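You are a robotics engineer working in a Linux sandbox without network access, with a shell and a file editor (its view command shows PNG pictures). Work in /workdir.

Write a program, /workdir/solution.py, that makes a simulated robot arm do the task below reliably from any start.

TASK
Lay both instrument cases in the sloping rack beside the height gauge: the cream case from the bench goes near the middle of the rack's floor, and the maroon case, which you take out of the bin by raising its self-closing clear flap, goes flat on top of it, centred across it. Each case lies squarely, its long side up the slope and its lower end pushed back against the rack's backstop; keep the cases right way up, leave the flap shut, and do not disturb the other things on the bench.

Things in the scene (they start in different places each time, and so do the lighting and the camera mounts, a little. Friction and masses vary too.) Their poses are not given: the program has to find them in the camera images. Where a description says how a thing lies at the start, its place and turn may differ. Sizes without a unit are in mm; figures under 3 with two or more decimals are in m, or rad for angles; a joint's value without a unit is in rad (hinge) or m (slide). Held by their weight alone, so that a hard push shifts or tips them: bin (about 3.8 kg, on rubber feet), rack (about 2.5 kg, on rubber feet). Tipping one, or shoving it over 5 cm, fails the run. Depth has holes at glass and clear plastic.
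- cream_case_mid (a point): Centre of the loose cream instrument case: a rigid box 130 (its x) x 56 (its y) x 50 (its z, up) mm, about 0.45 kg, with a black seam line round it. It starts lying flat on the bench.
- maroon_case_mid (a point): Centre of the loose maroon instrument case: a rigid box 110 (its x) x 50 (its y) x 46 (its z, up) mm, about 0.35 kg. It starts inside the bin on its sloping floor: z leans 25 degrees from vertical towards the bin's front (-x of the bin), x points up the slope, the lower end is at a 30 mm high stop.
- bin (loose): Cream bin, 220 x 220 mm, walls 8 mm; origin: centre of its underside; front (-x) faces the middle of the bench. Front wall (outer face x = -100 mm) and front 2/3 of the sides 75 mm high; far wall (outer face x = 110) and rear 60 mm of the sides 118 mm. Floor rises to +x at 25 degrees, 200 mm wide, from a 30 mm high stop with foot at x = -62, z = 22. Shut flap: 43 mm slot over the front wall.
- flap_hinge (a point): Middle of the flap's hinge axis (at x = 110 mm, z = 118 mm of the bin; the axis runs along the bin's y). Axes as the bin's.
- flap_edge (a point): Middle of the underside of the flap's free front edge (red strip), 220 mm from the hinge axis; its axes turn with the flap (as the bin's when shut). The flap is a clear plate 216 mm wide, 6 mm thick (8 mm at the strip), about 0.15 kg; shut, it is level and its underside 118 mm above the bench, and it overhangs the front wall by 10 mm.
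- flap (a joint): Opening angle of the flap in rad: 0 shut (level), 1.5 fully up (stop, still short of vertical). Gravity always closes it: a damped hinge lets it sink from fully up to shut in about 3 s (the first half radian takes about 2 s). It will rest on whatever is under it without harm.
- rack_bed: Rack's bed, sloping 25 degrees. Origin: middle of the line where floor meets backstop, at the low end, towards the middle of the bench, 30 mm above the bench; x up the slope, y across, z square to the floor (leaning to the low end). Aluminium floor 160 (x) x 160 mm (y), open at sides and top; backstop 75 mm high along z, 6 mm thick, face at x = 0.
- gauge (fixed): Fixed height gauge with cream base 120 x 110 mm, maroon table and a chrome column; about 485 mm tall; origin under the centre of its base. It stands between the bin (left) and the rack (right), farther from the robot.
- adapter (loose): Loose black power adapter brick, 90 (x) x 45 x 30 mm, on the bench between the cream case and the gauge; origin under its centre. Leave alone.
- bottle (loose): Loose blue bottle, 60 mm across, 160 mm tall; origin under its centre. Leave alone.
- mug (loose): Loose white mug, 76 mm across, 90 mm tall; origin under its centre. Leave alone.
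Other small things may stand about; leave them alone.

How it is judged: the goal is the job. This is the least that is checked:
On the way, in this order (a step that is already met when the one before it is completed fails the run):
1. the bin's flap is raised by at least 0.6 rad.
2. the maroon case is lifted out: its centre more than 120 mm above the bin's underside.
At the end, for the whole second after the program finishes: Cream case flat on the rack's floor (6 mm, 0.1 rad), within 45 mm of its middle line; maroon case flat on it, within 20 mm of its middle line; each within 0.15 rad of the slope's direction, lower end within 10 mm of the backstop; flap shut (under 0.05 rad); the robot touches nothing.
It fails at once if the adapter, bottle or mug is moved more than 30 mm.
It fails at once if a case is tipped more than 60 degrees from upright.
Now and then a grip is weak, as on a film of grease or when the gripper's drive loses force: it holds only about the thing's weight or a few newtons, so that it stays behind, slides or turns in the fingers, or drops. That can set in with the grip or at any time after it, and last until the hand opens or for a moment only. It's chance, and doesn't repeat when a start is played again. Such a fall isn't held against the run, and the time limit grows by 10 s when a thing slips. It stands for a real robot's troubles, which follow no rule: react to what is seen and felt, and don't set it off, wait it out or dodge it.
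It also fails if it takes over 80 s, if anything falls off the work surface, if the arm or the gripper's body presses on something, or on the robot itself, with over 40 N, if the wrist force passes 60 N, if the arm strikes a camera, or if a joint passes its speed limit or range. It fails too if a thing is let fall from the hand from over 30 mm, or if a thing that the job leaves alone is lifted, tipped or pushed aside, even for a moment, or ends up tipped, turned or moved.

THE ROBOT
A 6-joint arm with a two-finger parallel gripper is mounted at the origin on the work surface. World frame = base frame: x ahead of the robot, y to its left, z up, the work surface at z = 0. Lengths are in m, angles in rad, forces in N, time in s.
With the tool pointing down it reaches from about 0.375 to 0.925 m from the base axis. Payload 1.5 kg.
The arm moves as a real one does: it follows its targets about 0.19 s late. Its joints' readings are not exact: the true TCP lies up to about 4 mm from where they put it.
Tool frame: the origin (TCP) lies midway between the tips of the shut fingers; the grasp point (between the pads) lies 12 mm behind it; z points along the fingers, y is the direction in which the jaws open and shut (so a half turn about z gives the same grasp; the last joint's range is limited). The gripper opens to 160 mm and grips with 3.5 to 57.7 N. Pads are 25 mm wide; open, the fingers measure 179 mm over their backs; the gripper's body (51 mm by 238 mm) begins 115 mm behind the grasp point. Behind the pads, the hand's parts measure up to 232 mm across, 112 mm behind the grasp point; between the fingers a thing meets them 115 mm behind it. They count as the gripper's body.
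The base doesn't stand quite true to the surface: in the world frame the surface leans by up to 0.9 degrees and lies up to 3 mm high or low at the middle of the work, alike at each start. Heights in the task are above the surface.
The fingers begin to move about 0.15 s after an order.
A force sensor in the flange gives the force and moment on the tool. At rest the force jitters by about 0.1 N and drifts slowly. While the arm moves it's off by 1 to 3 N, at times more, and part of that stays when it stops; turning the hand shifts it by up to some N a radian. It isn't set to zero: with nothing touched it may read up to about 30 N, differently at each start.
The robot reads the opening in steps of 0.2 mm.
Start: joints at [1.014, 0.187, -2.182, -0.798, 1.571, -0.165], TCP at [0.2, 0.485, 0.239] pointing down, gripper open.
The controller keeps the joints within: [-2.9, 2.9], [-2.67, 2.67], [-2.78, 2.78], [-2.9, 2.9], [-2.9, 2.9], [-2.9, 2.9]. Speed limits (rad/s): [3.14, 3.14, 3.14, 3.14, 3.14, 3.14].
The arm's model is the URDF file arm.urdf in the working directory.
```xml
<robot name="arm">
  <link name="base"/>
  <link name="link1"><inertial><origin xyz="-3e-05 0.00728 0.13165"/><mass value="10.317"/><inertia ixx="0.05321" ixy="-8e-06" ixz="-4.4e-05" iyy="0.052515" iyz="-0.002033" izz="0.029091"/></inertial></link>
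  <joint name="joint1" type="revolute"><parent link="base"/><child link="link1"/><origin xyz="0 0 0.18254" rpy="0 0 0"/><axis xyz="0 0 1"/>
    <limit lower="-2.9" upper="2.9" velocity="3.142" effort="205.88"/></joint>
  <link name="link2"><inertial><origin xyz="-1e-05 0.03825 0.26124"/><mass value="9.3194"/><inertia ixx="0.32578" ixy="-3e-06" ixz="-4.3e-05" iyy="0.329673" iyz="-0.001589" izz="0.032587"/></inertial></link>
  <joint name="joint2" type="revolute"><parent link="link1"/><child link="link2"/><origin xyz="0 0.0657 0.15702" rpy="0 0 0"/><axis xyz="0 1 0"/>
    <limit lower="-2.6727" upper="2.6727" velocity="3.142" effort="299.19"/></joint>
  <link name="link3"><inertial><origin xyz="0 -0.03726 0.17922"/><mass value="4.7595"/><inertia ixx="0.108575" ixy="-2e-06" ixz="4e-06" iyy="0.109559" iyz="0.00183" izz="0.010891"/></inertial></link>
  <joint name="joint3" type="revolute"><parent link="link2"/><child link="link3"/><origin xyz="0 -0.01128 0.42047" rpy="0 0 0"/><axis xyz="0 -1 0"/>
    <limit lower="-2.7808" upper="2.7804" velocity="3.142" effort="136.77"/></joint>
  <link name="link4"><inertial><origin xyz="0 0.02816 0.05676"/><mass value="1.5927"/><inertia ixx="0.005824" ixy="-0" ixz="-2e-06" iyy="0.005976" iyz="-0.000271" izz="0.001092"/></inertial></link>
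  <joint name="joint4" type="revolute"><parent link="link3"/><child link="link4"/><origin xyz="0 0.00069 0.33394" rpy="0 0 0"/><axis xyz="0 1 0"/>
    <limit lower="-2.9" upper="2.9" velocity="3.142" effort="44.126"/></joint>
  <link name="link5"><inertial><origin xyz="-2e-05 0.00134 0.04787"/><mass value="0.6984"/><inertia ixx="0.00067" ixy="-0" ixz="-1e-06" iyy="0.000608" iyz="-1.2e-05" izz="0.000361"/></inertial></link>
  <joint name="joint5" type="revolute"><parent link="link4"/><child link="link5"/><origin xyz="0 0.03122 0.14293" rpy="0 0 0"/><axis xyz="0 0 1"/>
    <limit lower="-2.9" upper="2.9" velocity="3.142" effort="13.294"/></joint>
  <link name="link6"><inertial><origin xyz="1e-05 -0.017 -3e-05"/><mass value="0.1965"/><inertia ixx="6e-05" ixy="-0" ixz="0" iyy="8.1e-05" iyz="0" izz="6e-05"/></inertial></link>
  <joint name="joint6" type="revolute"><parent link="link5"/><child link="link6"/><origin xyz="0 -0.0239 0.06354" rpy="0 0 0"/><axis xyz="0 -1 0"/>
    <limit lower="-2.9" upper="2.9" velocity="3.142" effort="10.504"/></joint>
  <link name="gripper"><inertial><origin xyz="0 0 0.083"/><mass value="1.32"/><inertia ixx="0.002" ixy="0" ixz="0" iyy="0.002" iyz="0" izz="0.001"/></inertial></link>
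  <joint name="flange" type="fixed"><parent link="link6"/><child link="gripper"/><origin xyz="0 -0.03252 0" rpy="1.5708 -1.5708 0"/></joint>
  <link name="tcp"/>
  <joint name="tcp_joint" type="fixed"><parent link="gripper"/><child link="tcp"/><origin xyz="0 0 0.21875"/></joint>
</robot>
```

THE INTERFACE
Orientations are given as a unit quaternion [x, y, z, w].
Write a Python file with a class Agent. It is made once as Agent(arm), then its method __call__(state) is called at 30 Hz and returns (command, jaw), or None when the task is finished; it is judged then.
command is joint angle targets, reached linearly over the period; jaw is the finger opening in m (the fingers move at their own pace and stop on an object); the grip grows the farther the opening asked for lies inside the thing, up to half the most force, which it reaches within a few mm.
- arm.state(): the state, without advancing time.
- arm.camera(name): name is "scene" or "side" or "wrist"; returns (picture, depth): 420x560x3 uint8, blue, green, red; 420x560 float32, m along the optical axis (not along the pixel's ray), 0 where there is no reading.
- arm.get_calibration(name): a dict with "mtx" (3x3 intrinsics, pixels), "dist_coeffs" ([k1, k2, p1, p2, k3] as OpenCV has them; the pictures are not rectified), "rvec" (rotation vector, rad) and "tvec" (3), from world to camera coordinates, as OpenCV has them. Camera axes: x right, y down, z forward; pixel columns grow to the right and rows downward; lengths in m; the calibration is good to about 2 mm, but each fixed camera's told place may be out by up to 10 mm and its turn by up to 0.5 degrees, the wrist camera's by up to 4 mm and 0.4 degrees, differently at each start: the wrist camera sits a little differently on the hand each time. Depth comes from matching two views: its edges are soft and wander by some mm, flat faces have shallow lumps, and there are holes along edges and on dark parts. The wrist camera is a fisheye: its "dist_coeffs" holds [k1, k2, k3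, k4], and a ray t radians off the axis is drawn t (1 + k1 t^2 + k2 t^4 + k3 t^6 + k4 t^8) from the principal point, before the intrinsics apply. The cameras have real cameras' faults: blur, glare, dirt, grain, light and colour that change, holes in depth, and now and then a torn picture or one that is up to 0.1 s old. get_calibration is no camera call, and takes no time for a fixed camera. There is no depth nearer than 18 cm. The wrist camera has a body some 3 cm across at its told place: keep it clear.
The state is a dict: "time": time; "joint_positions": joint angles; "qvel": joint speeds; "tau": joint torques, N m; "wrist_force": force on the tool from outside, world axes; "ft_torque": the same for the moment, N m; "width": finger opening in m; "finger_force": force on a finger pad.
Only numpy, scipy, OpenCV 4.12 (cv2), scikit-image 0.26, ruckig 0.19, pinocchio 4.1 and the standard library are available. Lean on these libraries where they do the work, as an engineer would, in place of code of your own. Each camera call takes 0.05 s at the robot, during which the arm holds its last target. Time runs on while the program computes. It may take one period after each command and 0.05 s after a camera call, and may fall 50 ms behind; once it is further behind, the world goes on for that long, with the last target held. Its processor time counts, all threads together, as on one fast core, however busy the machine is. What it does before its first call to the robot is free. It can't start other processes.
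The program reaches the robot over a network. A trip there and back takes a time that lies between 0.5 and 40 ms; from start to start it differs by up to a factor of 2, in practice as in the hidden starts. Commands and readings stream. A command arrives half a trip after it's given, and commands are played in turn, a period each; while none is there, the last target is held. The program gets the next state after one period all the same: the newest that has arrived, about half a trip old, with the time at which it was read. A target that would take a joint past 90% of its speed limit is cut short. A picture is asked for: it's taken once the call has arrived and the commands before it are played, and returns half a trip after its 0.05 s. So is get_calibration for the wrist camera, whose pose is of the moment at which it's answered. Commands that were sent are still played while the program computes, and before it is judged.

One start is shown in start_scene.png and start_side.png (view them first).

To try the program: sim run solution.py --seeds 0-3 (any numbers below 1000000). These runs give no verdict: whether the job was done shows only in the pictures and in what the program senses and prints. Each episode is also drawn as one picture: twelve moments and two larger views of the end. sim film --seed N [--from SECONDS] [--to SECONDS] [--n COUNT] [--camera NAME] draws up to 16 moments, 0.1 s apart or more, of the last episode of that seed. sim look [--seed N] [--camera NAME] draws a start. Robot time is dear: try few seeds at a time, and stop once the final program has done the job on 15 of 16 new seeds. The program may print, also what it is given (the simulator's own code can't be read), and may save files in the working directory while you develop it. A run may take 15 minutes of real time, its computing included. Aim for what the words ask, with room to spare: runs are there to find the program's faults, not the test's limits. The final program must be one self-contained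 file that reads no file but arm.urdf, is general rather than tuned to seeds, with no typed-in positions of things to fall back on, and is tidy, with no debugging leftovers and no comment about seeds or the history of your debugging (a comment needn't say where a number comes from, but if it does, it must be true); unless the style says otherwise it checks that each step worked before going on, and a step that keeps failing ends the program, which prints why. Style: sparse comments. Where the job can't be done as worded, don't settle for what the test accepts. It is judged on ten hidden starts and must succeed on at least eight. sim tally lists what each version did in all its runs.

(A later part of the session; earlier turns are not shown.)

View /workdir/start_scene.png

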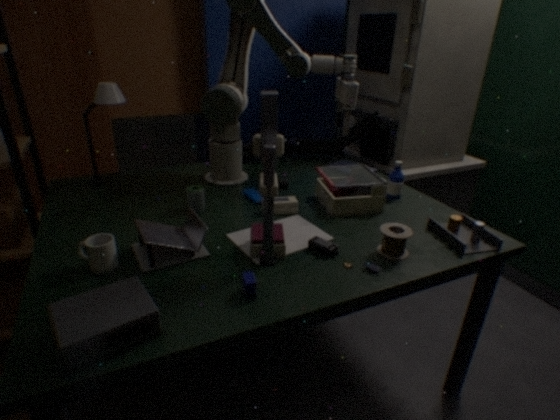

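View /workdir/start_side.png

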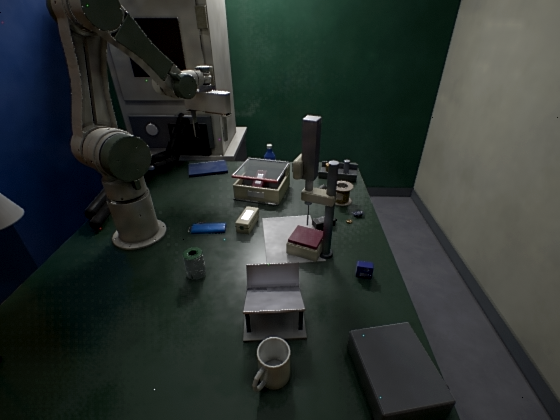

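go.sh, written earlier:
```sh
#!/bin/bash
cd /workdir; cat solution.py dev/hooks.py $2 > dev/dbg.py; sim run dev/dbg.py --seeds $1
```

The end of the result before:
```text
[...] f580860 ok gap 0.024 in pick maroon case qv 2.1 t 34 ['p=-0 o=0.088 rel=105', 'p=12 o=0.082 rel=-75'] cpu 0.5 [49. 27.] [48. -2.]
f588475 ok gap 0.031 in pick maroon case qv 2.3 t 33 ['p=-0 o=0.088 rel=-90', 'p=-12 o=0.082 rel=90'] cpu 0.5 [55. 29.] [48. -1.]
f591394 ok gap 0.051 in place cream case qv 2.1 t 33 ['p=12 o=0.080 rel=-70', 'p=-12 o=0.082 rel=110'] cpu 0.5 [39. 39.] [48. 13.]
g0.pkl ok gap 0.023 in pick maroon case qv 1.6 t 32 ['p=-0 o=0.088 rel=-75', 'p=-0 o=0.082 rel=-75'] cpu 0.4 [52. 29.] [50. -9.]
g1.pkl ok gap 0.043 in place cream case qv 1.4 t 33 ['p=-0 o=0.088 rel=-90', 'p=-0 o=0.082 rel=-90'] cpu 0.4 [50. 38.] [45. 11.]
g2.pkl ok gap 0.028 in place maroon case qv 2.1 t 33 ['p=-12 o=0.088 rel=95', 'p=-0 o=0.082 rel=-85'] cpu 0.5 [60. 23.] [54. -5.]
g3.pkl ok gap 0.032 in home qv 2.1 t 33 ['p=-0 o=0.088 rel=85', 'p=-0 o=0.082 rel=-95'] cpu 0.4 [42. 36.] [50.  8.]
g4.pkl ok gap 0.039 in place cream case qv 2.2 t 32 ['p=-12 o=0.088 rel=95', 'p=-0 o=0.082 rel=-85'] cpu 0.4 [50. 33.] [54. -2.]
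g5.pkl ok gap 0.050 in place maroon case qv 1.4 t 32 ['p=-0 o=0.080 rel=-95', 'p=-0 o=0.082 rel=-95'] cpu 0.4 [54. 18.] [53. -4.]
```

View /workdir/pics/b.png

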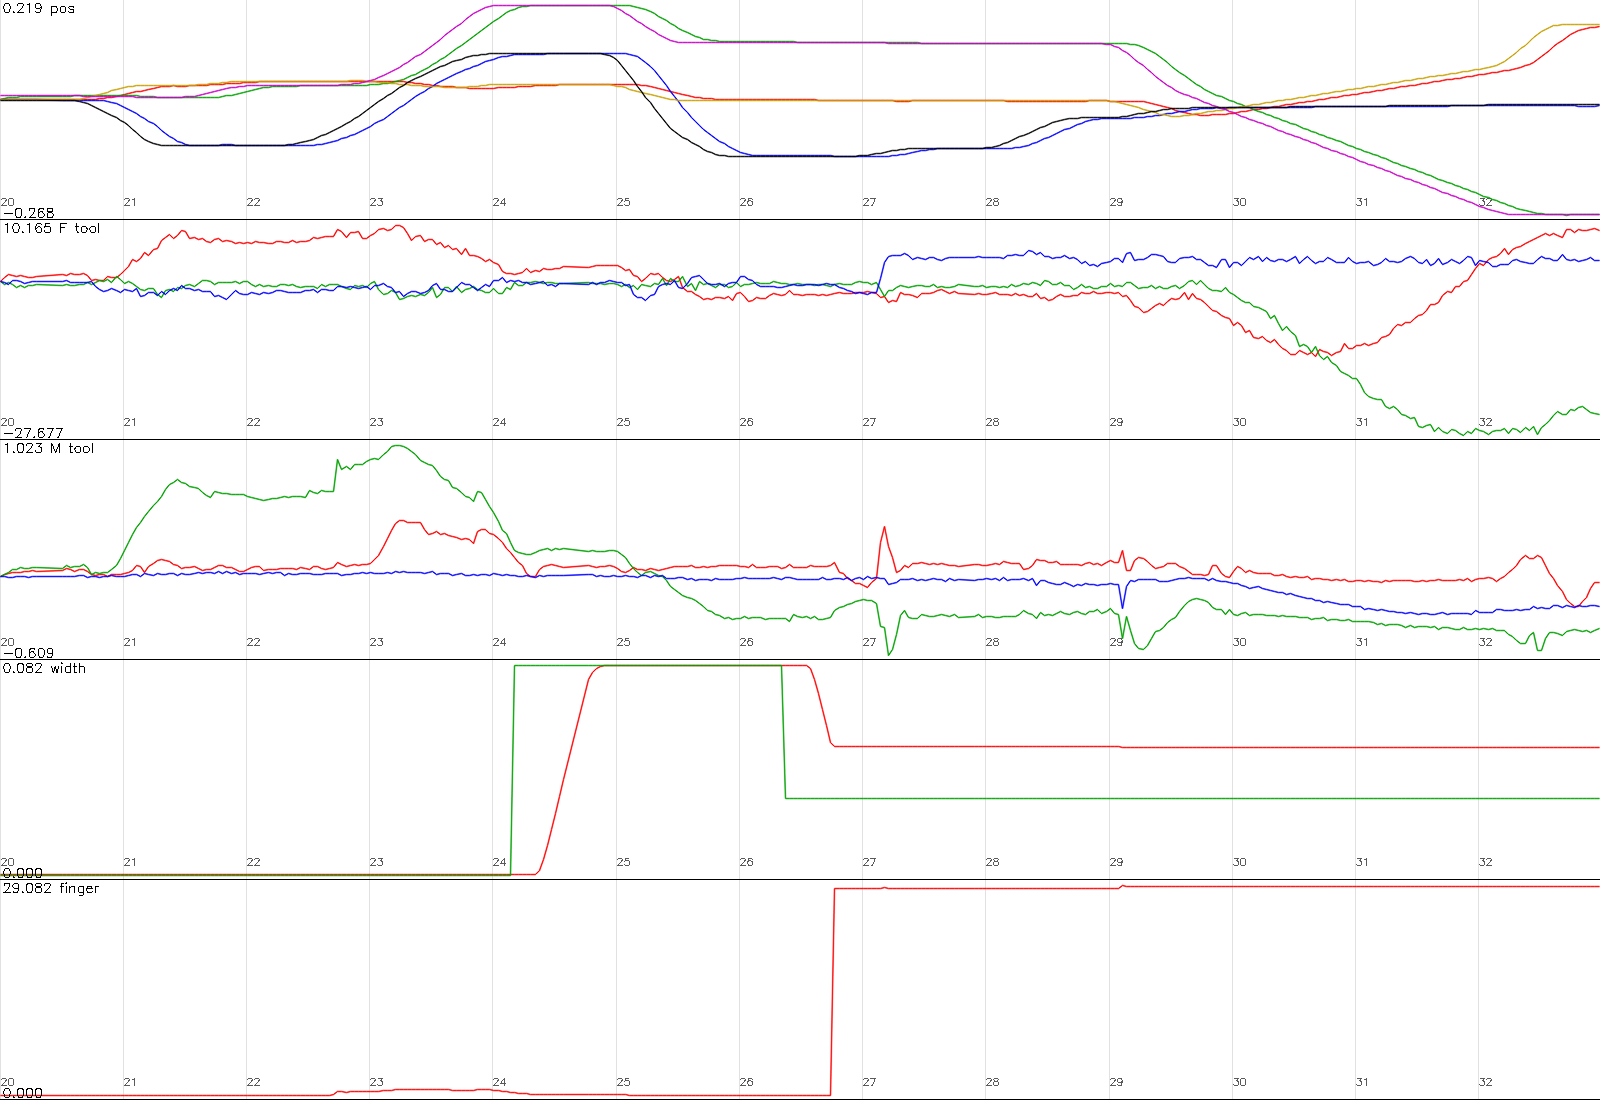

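```bash
cd /workdir/dev; rm ../data/r*; ./go.sh 14-14; cat ../data/r*.txt; ./go.sh 23-25
```

```text
seed 14: ran (58.08 s, 3.7 s of it while the program computed)
  peaks (forces smoothed over 0.04 s; joint_speed as a share of its limit): {'wrist_N': 14.92, 'joint_speed': 0.73}
  printed:
    20.9 Trying again: there is no room for the hand.
    30.2 Trying again: there is no room for the hand.
    39.6 Trying again: there is no room for the hand.
    49.0 Trying again: there is no room for the hand.
    56.6 Stopped: the maroon case is still not in place: it is not in the rack.
       cream case [  63.4    1.4   25.1 -178.8    0.2    0.3]
       log 572231
seed 14 drawn, picture: /workdir/pics/film_37_14.png
1 run
  0.0 route cpu=0.02 [197. 480. 231.] [304. 255. 306.] [410.  30. 380.] [410.  30. 380.]
  0.0-  2.6 survey bin [622.  220.    7.7  90.7  -0.   -0.9] rack [ 444.3 -327.1   36.8  -77.2  -24.9    0.9] cream [ 444.4  -84.    30.2 -110.4    0.2    1.2] n=3061 cam [-0.9918  0.0524  0.    ]
  2.6 plan cpu=0.02 [445.3 -81.6  27.5  69.9 -12.2 178.8] open 0.088 grip [ -1.9  -0.   -3.2 180.   12.  180. ] rev False
  2.6 roomiest cpu=0.00 [0]
  2.6 route cpu=0.03 [410.  30. 380.] [423. -36. 257.] [ 435. -103.  135.] [ 435. -103.  135.]
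  4.5 spot cpu=0.02 cream case [ 443.2  -90.2   30.4 -110.5   -0.2    0.9] in rack [-212.4   52.9   90.7  -36.1   19.9  -14.2] in bin [-308.   182.2   25.6  158.8   -0.5    0.1]
  4.5 plan cpu=0.02 [444.1 -87.9  27.6  69.7 -11.8 179.1] open 0.088 grip [ -1.9  -0.   -3.2 180.   12.  180. ] rev False
  5.3 route cpu=0.02 [ 435. -103.  135.] [ 437. -101.  111.] [439. -99.  86.] [439. -99.  86.]
  7.0-  7.5 close 0.0559 28.8
  8.1-  8.4 check_grip 0.0005 [ -1.9  -0.   -3.2 180.   12.  180. ]
  2.6-  8.4 pick 
  8.4 route cpu=0.04 [444. -88. 158.] [ 451. -237.  173.] [ 457. -387.  188.] [ 457. -387.  188.]
 10.9 sight_rack cpu=0.02 [ 446.2 -333.4   38.9  -76.7  -26.     0.8]
 10.9- 10.9 check_grip 0.0006 [ -1.9  -0.   -3.2 180.   12.  180. ]
 12.6- 14.3 touch True [ 455.4 -374.    90.8]
 14.3- 15.6 touch True [ 456.  -376.3   86. ]
 16.8 roomiest cpu=0.00 [0]
 16.8 route cpu=0.01 [ 452. -362.  144.] [ 450. -357.  168.] [ 448. -351.  193.] [ 448. -351.  193.]
 17.7 sight_rack cpu=0.02 [ 447.7 -332.8   39.4  -76.7  -25.9    0.8]
 17.7 spot cpu=0.04 cream case [ 458.1 -377.5   89.7  103.8   25.9   -0.6] in rack [  63.3    0.1   25.2 -179.5   -0.    -0. ] in bin [-595.4  169.9   84.9   13.5   25.8    0.4]
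  8.4- 17.7 place 
 17.7 roomiest cpu=0.00 [7]
 17.7 route cpu=0.06 [ 420. -351.  193.] [ 420. -136.  194.] [420.  79. 196.] [509.  79. 196.]
 20.9 >>> Trying again: there is no room for the hand.
 22.4 route cpu=0.03 [509.  79. 216.] [459.  54. 298.] [410.  30. 380.] [410.  30. 380.]
 24.1 sight_rack cpu=0.02 [ 444.4 -327.8   36.3  -77.8  -25.3    1.3]
 24.1 spot cpu=0.04 cream case [ 455.3 -373.7   86.9  103.7   25.3   -1.3] in rack [  64.3    1.5   25.5 -178.6   -0.1   -0.6] in bin [-588.8  174.8   78.4   13.3   24.4   -0.3]
 24.2 sight_rack cpu=0.02 [ 445.  -326.7   36.1  -78.2  -25.4    1.5]
 24.2 spot cpu=0.05 cream case [ 457.  -373.9   87.2  103.5   25.    -1.3] in rack [  65.9    2.8   25.2 -178.5   -0.5   -0.5] in bin [-589.   173.1   78.6   13.    24.1   -0.2]
 24.2 route cpu=0.02 [410.  30. 380.] [410. -85. 380.] [ 410. -200.  380.] [ 410. -200.  380.]
 25.9 sight_rack cpu=0.03 [ 445.7 -329.8   38.4  -77.4  -25.7    1.5]
 25.9 spot cpu=0.05 cream case [ 457.6 -374.8   88.8  103.5   25.7   -1. ] in rack [  63.7    2.4   25.2 -179.1   -0.1    0. ] in bin [-589.9  172.5   80.2   13.1   24.9    0. ]
 26.1 sight_rack cpu=0.02 [ 449.3 -329.4   38.6  -76.3  -25.8    0.9]
 26.1 spot cpu=0.04 cream case [ 457.8 -374.6   88.8  105.1   25.8   -0.6] in rack [  63.2   -2.    25.2 -178.7    0.    -0.3] in bin [-589.7  172.2   80.2   14.7   25.     0.4]
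 26.1 route cpu=0.02 [ 410. -200.  380.] [410.  25. 380.] [410. 250. 380.] [410. 250. 380.]
 20.9- 28.4 recover 
 28.4 roomiest cpu=0.00 [7]
 28.4 route cpu=0.03 [410. 250. 380.] [460. 164. 288.] [509.  77. 195.] [509.  77. 195.]
 30.2 >>> Trying again: there is no room for the hand.
 31.7 route cpu=0.03 [509.  77. 215.] [460.  54. 298.] [410.  30. 380.] [410.  30. 380.]
 33.4 sight_rack cpu=0.02 [ 444.4 -326.1   36.   -78.2  -25.1    1.4]
 33.4 spot cpu=0.04 cream case [ 456.5 -374.    87.3  103.8   25.6   -1.2] in rack [  66.5    2.6   25.4 -178.1    0.4   -0.6] in bin [-589.1  174.    79.2   13.5   24.8   -0.1]
 33.6 sight_rack cpu=0.02 [ 444.6 -327.3   36.5  -77.6  -25.3    1.4]
 33.6 spot cpu=0.04 cream case [ 456.7 -373.7   87.2  -76.4  -25.1    1.4] in rack [65.   2.5 25.3  1.1  0.2  0.6] in bin [-588.7  173.8   79.1 -166.8  -24.4    0.4]
 33.6 route cpu=0.02 [410.  30. 380.] [410. -85. 380.] [ 410. -200.  380.] [ 410. -200.  380.]
 35.2 sight_rack cpu=0.02 [ 444.9 -330.    38.4  -76.8  -25.8    1.1]
 35.2 spot cpu=0.04 cream case [ 457.3 -374.6   88.8  103.8   25.8   -0.8] in rack [  63.6    2.4   25.3 -179.5   -0.1    0.1] in bin [-589.7  173.1   80.7   13.4   25.     0.2]
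 35.4 sight_rack cpu=0.02 [ 444.4 -330.    38.2  -76.8  -25.8    1.2]
 35.4 spot cpu=0.04 cream case [ 457.2 -375.2   89.   -76.9  -25.8    1.2] in rack [64.4  2.6 25.3 -0.1 -0.1 -0.1] in bin [-590.3  173.2   80.9 -167.2  -25.1    0.1]
 35.4 route cpu=0.02 [ 410. -200.  380.] [410.  25. 380.] [410. 250. 380.] [410. 250. 380.]
 30.2- 37.8 recover 
 37.8 roomiest cpu=0.00 [7]
 37.8 route cpu=0.02 [410. 250. 380.] [460. 163. 288.] [510.  77. 195.] [510.  77. 195.]
 39.6 >>> Trying again: there is no room for the hand.
 41.1 route cpu=0.02 [510.  77. 215.] [460.  53. 298.] [410.  30. 380.] [410.  30. 380.]
 42.8 sight_rack cpu=0.02 [ 443.  -326.    35.8  -76.8  -25.2    0.8]
 42.8 spot cpu=0.04 cream case [ 455.3 -373.6   86.9  103.8   25.    -1.5] in rack [  66.3    1.6   25.3 -179.4   -0.2   -0.9] in bin [-588.9  173.9   78.    13.5   24.1   -0.5]
 43.0 sight_rack cpu=0.02 [ 443.5 -326.6   36.5  -76.8  -25.     0.8]
 43.0 spot cpu=0.04 cream case [ 455.1 -373.6   87.1  103.5   25.2   -1.6] in rack [  65.3    0.9   25.3 -179.7    0.2   -0.9] in bin [-588.9  174.1   78.2   13.2   24.3   -0.6]
 43.0 route cpu=0.02 [410.  30. 380.] [410. -85. 380.] [ 410. -200.  380.] [ 410. -200.  380.]
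 44.6 sight_rack cpu=0.02 [ 445.  -329.9   38.2  -76.8  -25.9    1.1]
 44.6 spot cpu=0.04 cream case [ 456.8 -374.7   88.8  -78.3  -25.7    2.2] in rack [63.7  1.7 25.3 -1.3  0.1  0.5] in bin [-590.   172.4   79.9 -168.5  -24.9    1.2]
 44.8 sight_rack cpu=0.02 [ 444.5 -329.7   38.2  -76.8  -25.7    1.2]
 44.8 spot cpu=0.04 cream case [ 457.3 -374.8   88.8  -77.3  -25.7    1.4] in rack [64.2  2.7 25.2 -0.4  0.  -0.1] in bin [-590.2  171.9   79.9 -167.5  -24.9    0.3]
 44.8 route cpu=0.02 [ 410. -200.  380.] [410.  25. 380.] [410. 250. 380.] [410. 250. 380.]
 39.6- 47.2 recover 
 47.2 roomiest cpu=0.00 [7]
 47.2 route cpu=0.03 [410. 250. 380.] [460. 164. 288.] [510.  77. 195.] [510.  77. 195.]
 49.0 >>> Trying again: there is no room for the hand.
 50.5 route cpu=0.03 [510.  77. 215.] [460.  54. 298.] [410.  30. 380.] [410.  30. 380.]
 52.2 sight_rack cpu=0.02 [ 443.1 -326.8   36.2  -77.5  -25.1    1.3]
 52.2 spot cpu=0.04 cream case [ 457.2 -373.3   87.   -76.8  -25.     2.5] in rack [65.4  4.3 25.3  0.6  0.2  1.4] in bin [-588.3  172.4   79.  -167.1  -24.2    1.4]
 52.4 sight_rack cpu=0.02 [ 443.3 -326.7   36.5  -76.8  -25.1    0.8]
 52.4 spot cpu=0.04 cream case [ 456.6 -373.4   87.2  -76.6  -25.     1.2] in rack [65.3  2.6 25.3  0.1  0.1  0.5] in bin [-588.3  173.    79.2 -167.   -24.2    0.2]
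 52.4 route cpu=0.01 [410.  30. 380.] [410. -85. 380.] [ 410. -200.  380.] [ 410. -200.  380.]
 54.0 sight_rack cpu=0.02 [ 445.3 -330.1   38.4  -77.4  -25.8    1.4]
 54.0 spot cpu=0.04 cream case [ 457.4 -375.7   89.1  -77.1  -25.8    1.1] in rack [64.5  2.5 25.1  0.2  0.  -0.2] in bin [-590.7  172.1   81.1 -167.4  -25.     0.1]
 54.2 sight_rack cpu=0.02 [ 444.6 -330.8   38.8  -75.8  -25.7    0.7]
 54.2 spot cpu=0.04 cream case [ 457.  -375.3   89.   105.6   25.9    0.2] in rack [  63.4    1.4   25.1 -178.8    0.2    0.3] in bin [-590.3  172.6   80.9   15.3   25.1    1.2]
 54.2 route cpu=0.02 [ 410. -200.  380.] [410.  25. 380.] [410. 250. 380.] [410. 250. 380.]
 49.0- 56.6 recover 
 56.6 >>> Stopped: the maroon case is still not in place: it is not in the rack.
seed 23: ran (42.97 s, 1.34 s of it while the program computed)
  peaks (forces smoothed over 0.04 s; joint_speed as a share of its limit): {'wrist_N': 9.76, 'joint_speed': 0.67}
  printed:
    41.5 Both cases are in the rack and the flap is shut.
       cream case [ 62.8   1.8  25.1 179.8  -0.1   0. ]
       maroon case [55.1  1.1 72.9  0.3  0.   0.1]
       log 539425
seed 24: ran (56.15 s, 1.6 s of it while the program computed)
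  peaks (forces smoothed over 0.04 s; joint_speed as a share of its limit): {'wrist_N': 11.56, 'joint_speed': 0.69}
  printed:
    29.0 Trying again: the maroon case slipped out of the fingers.
    54.7 Both cases are in the rack and the flap is shut.
       cream case [ 60.9  -3.7  25.2 178.4   0.3  -0.8]
       maroon case [  54.8   -1.7   73.1 -179.7   -0.    -0. ]
       log 573140
seed 25: ran (42.21 s, 1.16 s of it while the program computed)
  peaks (forces smoothed over 0.04 s; joint_speed as a share of its limit): {'wrist_N': 20.27, 'joint_speed': 0.68}
  printed:
    40.7 Both cases are in the rack and the flap is shut.
       cream case [64.7  2.9 25.1 -0.6  0.  -0.2]
       maroon case [  54.7    0.2   73.  -179.9    0.    -0.1]
       log 591394
seed 23 drawn, picture: /workdir/pics/film_40_23.png
seed 24 drawn, picture: /workdir/pics/film_40_24.png
seed 25 drawn, picture: /workdir/pics/film_40_25.png
3 run
```

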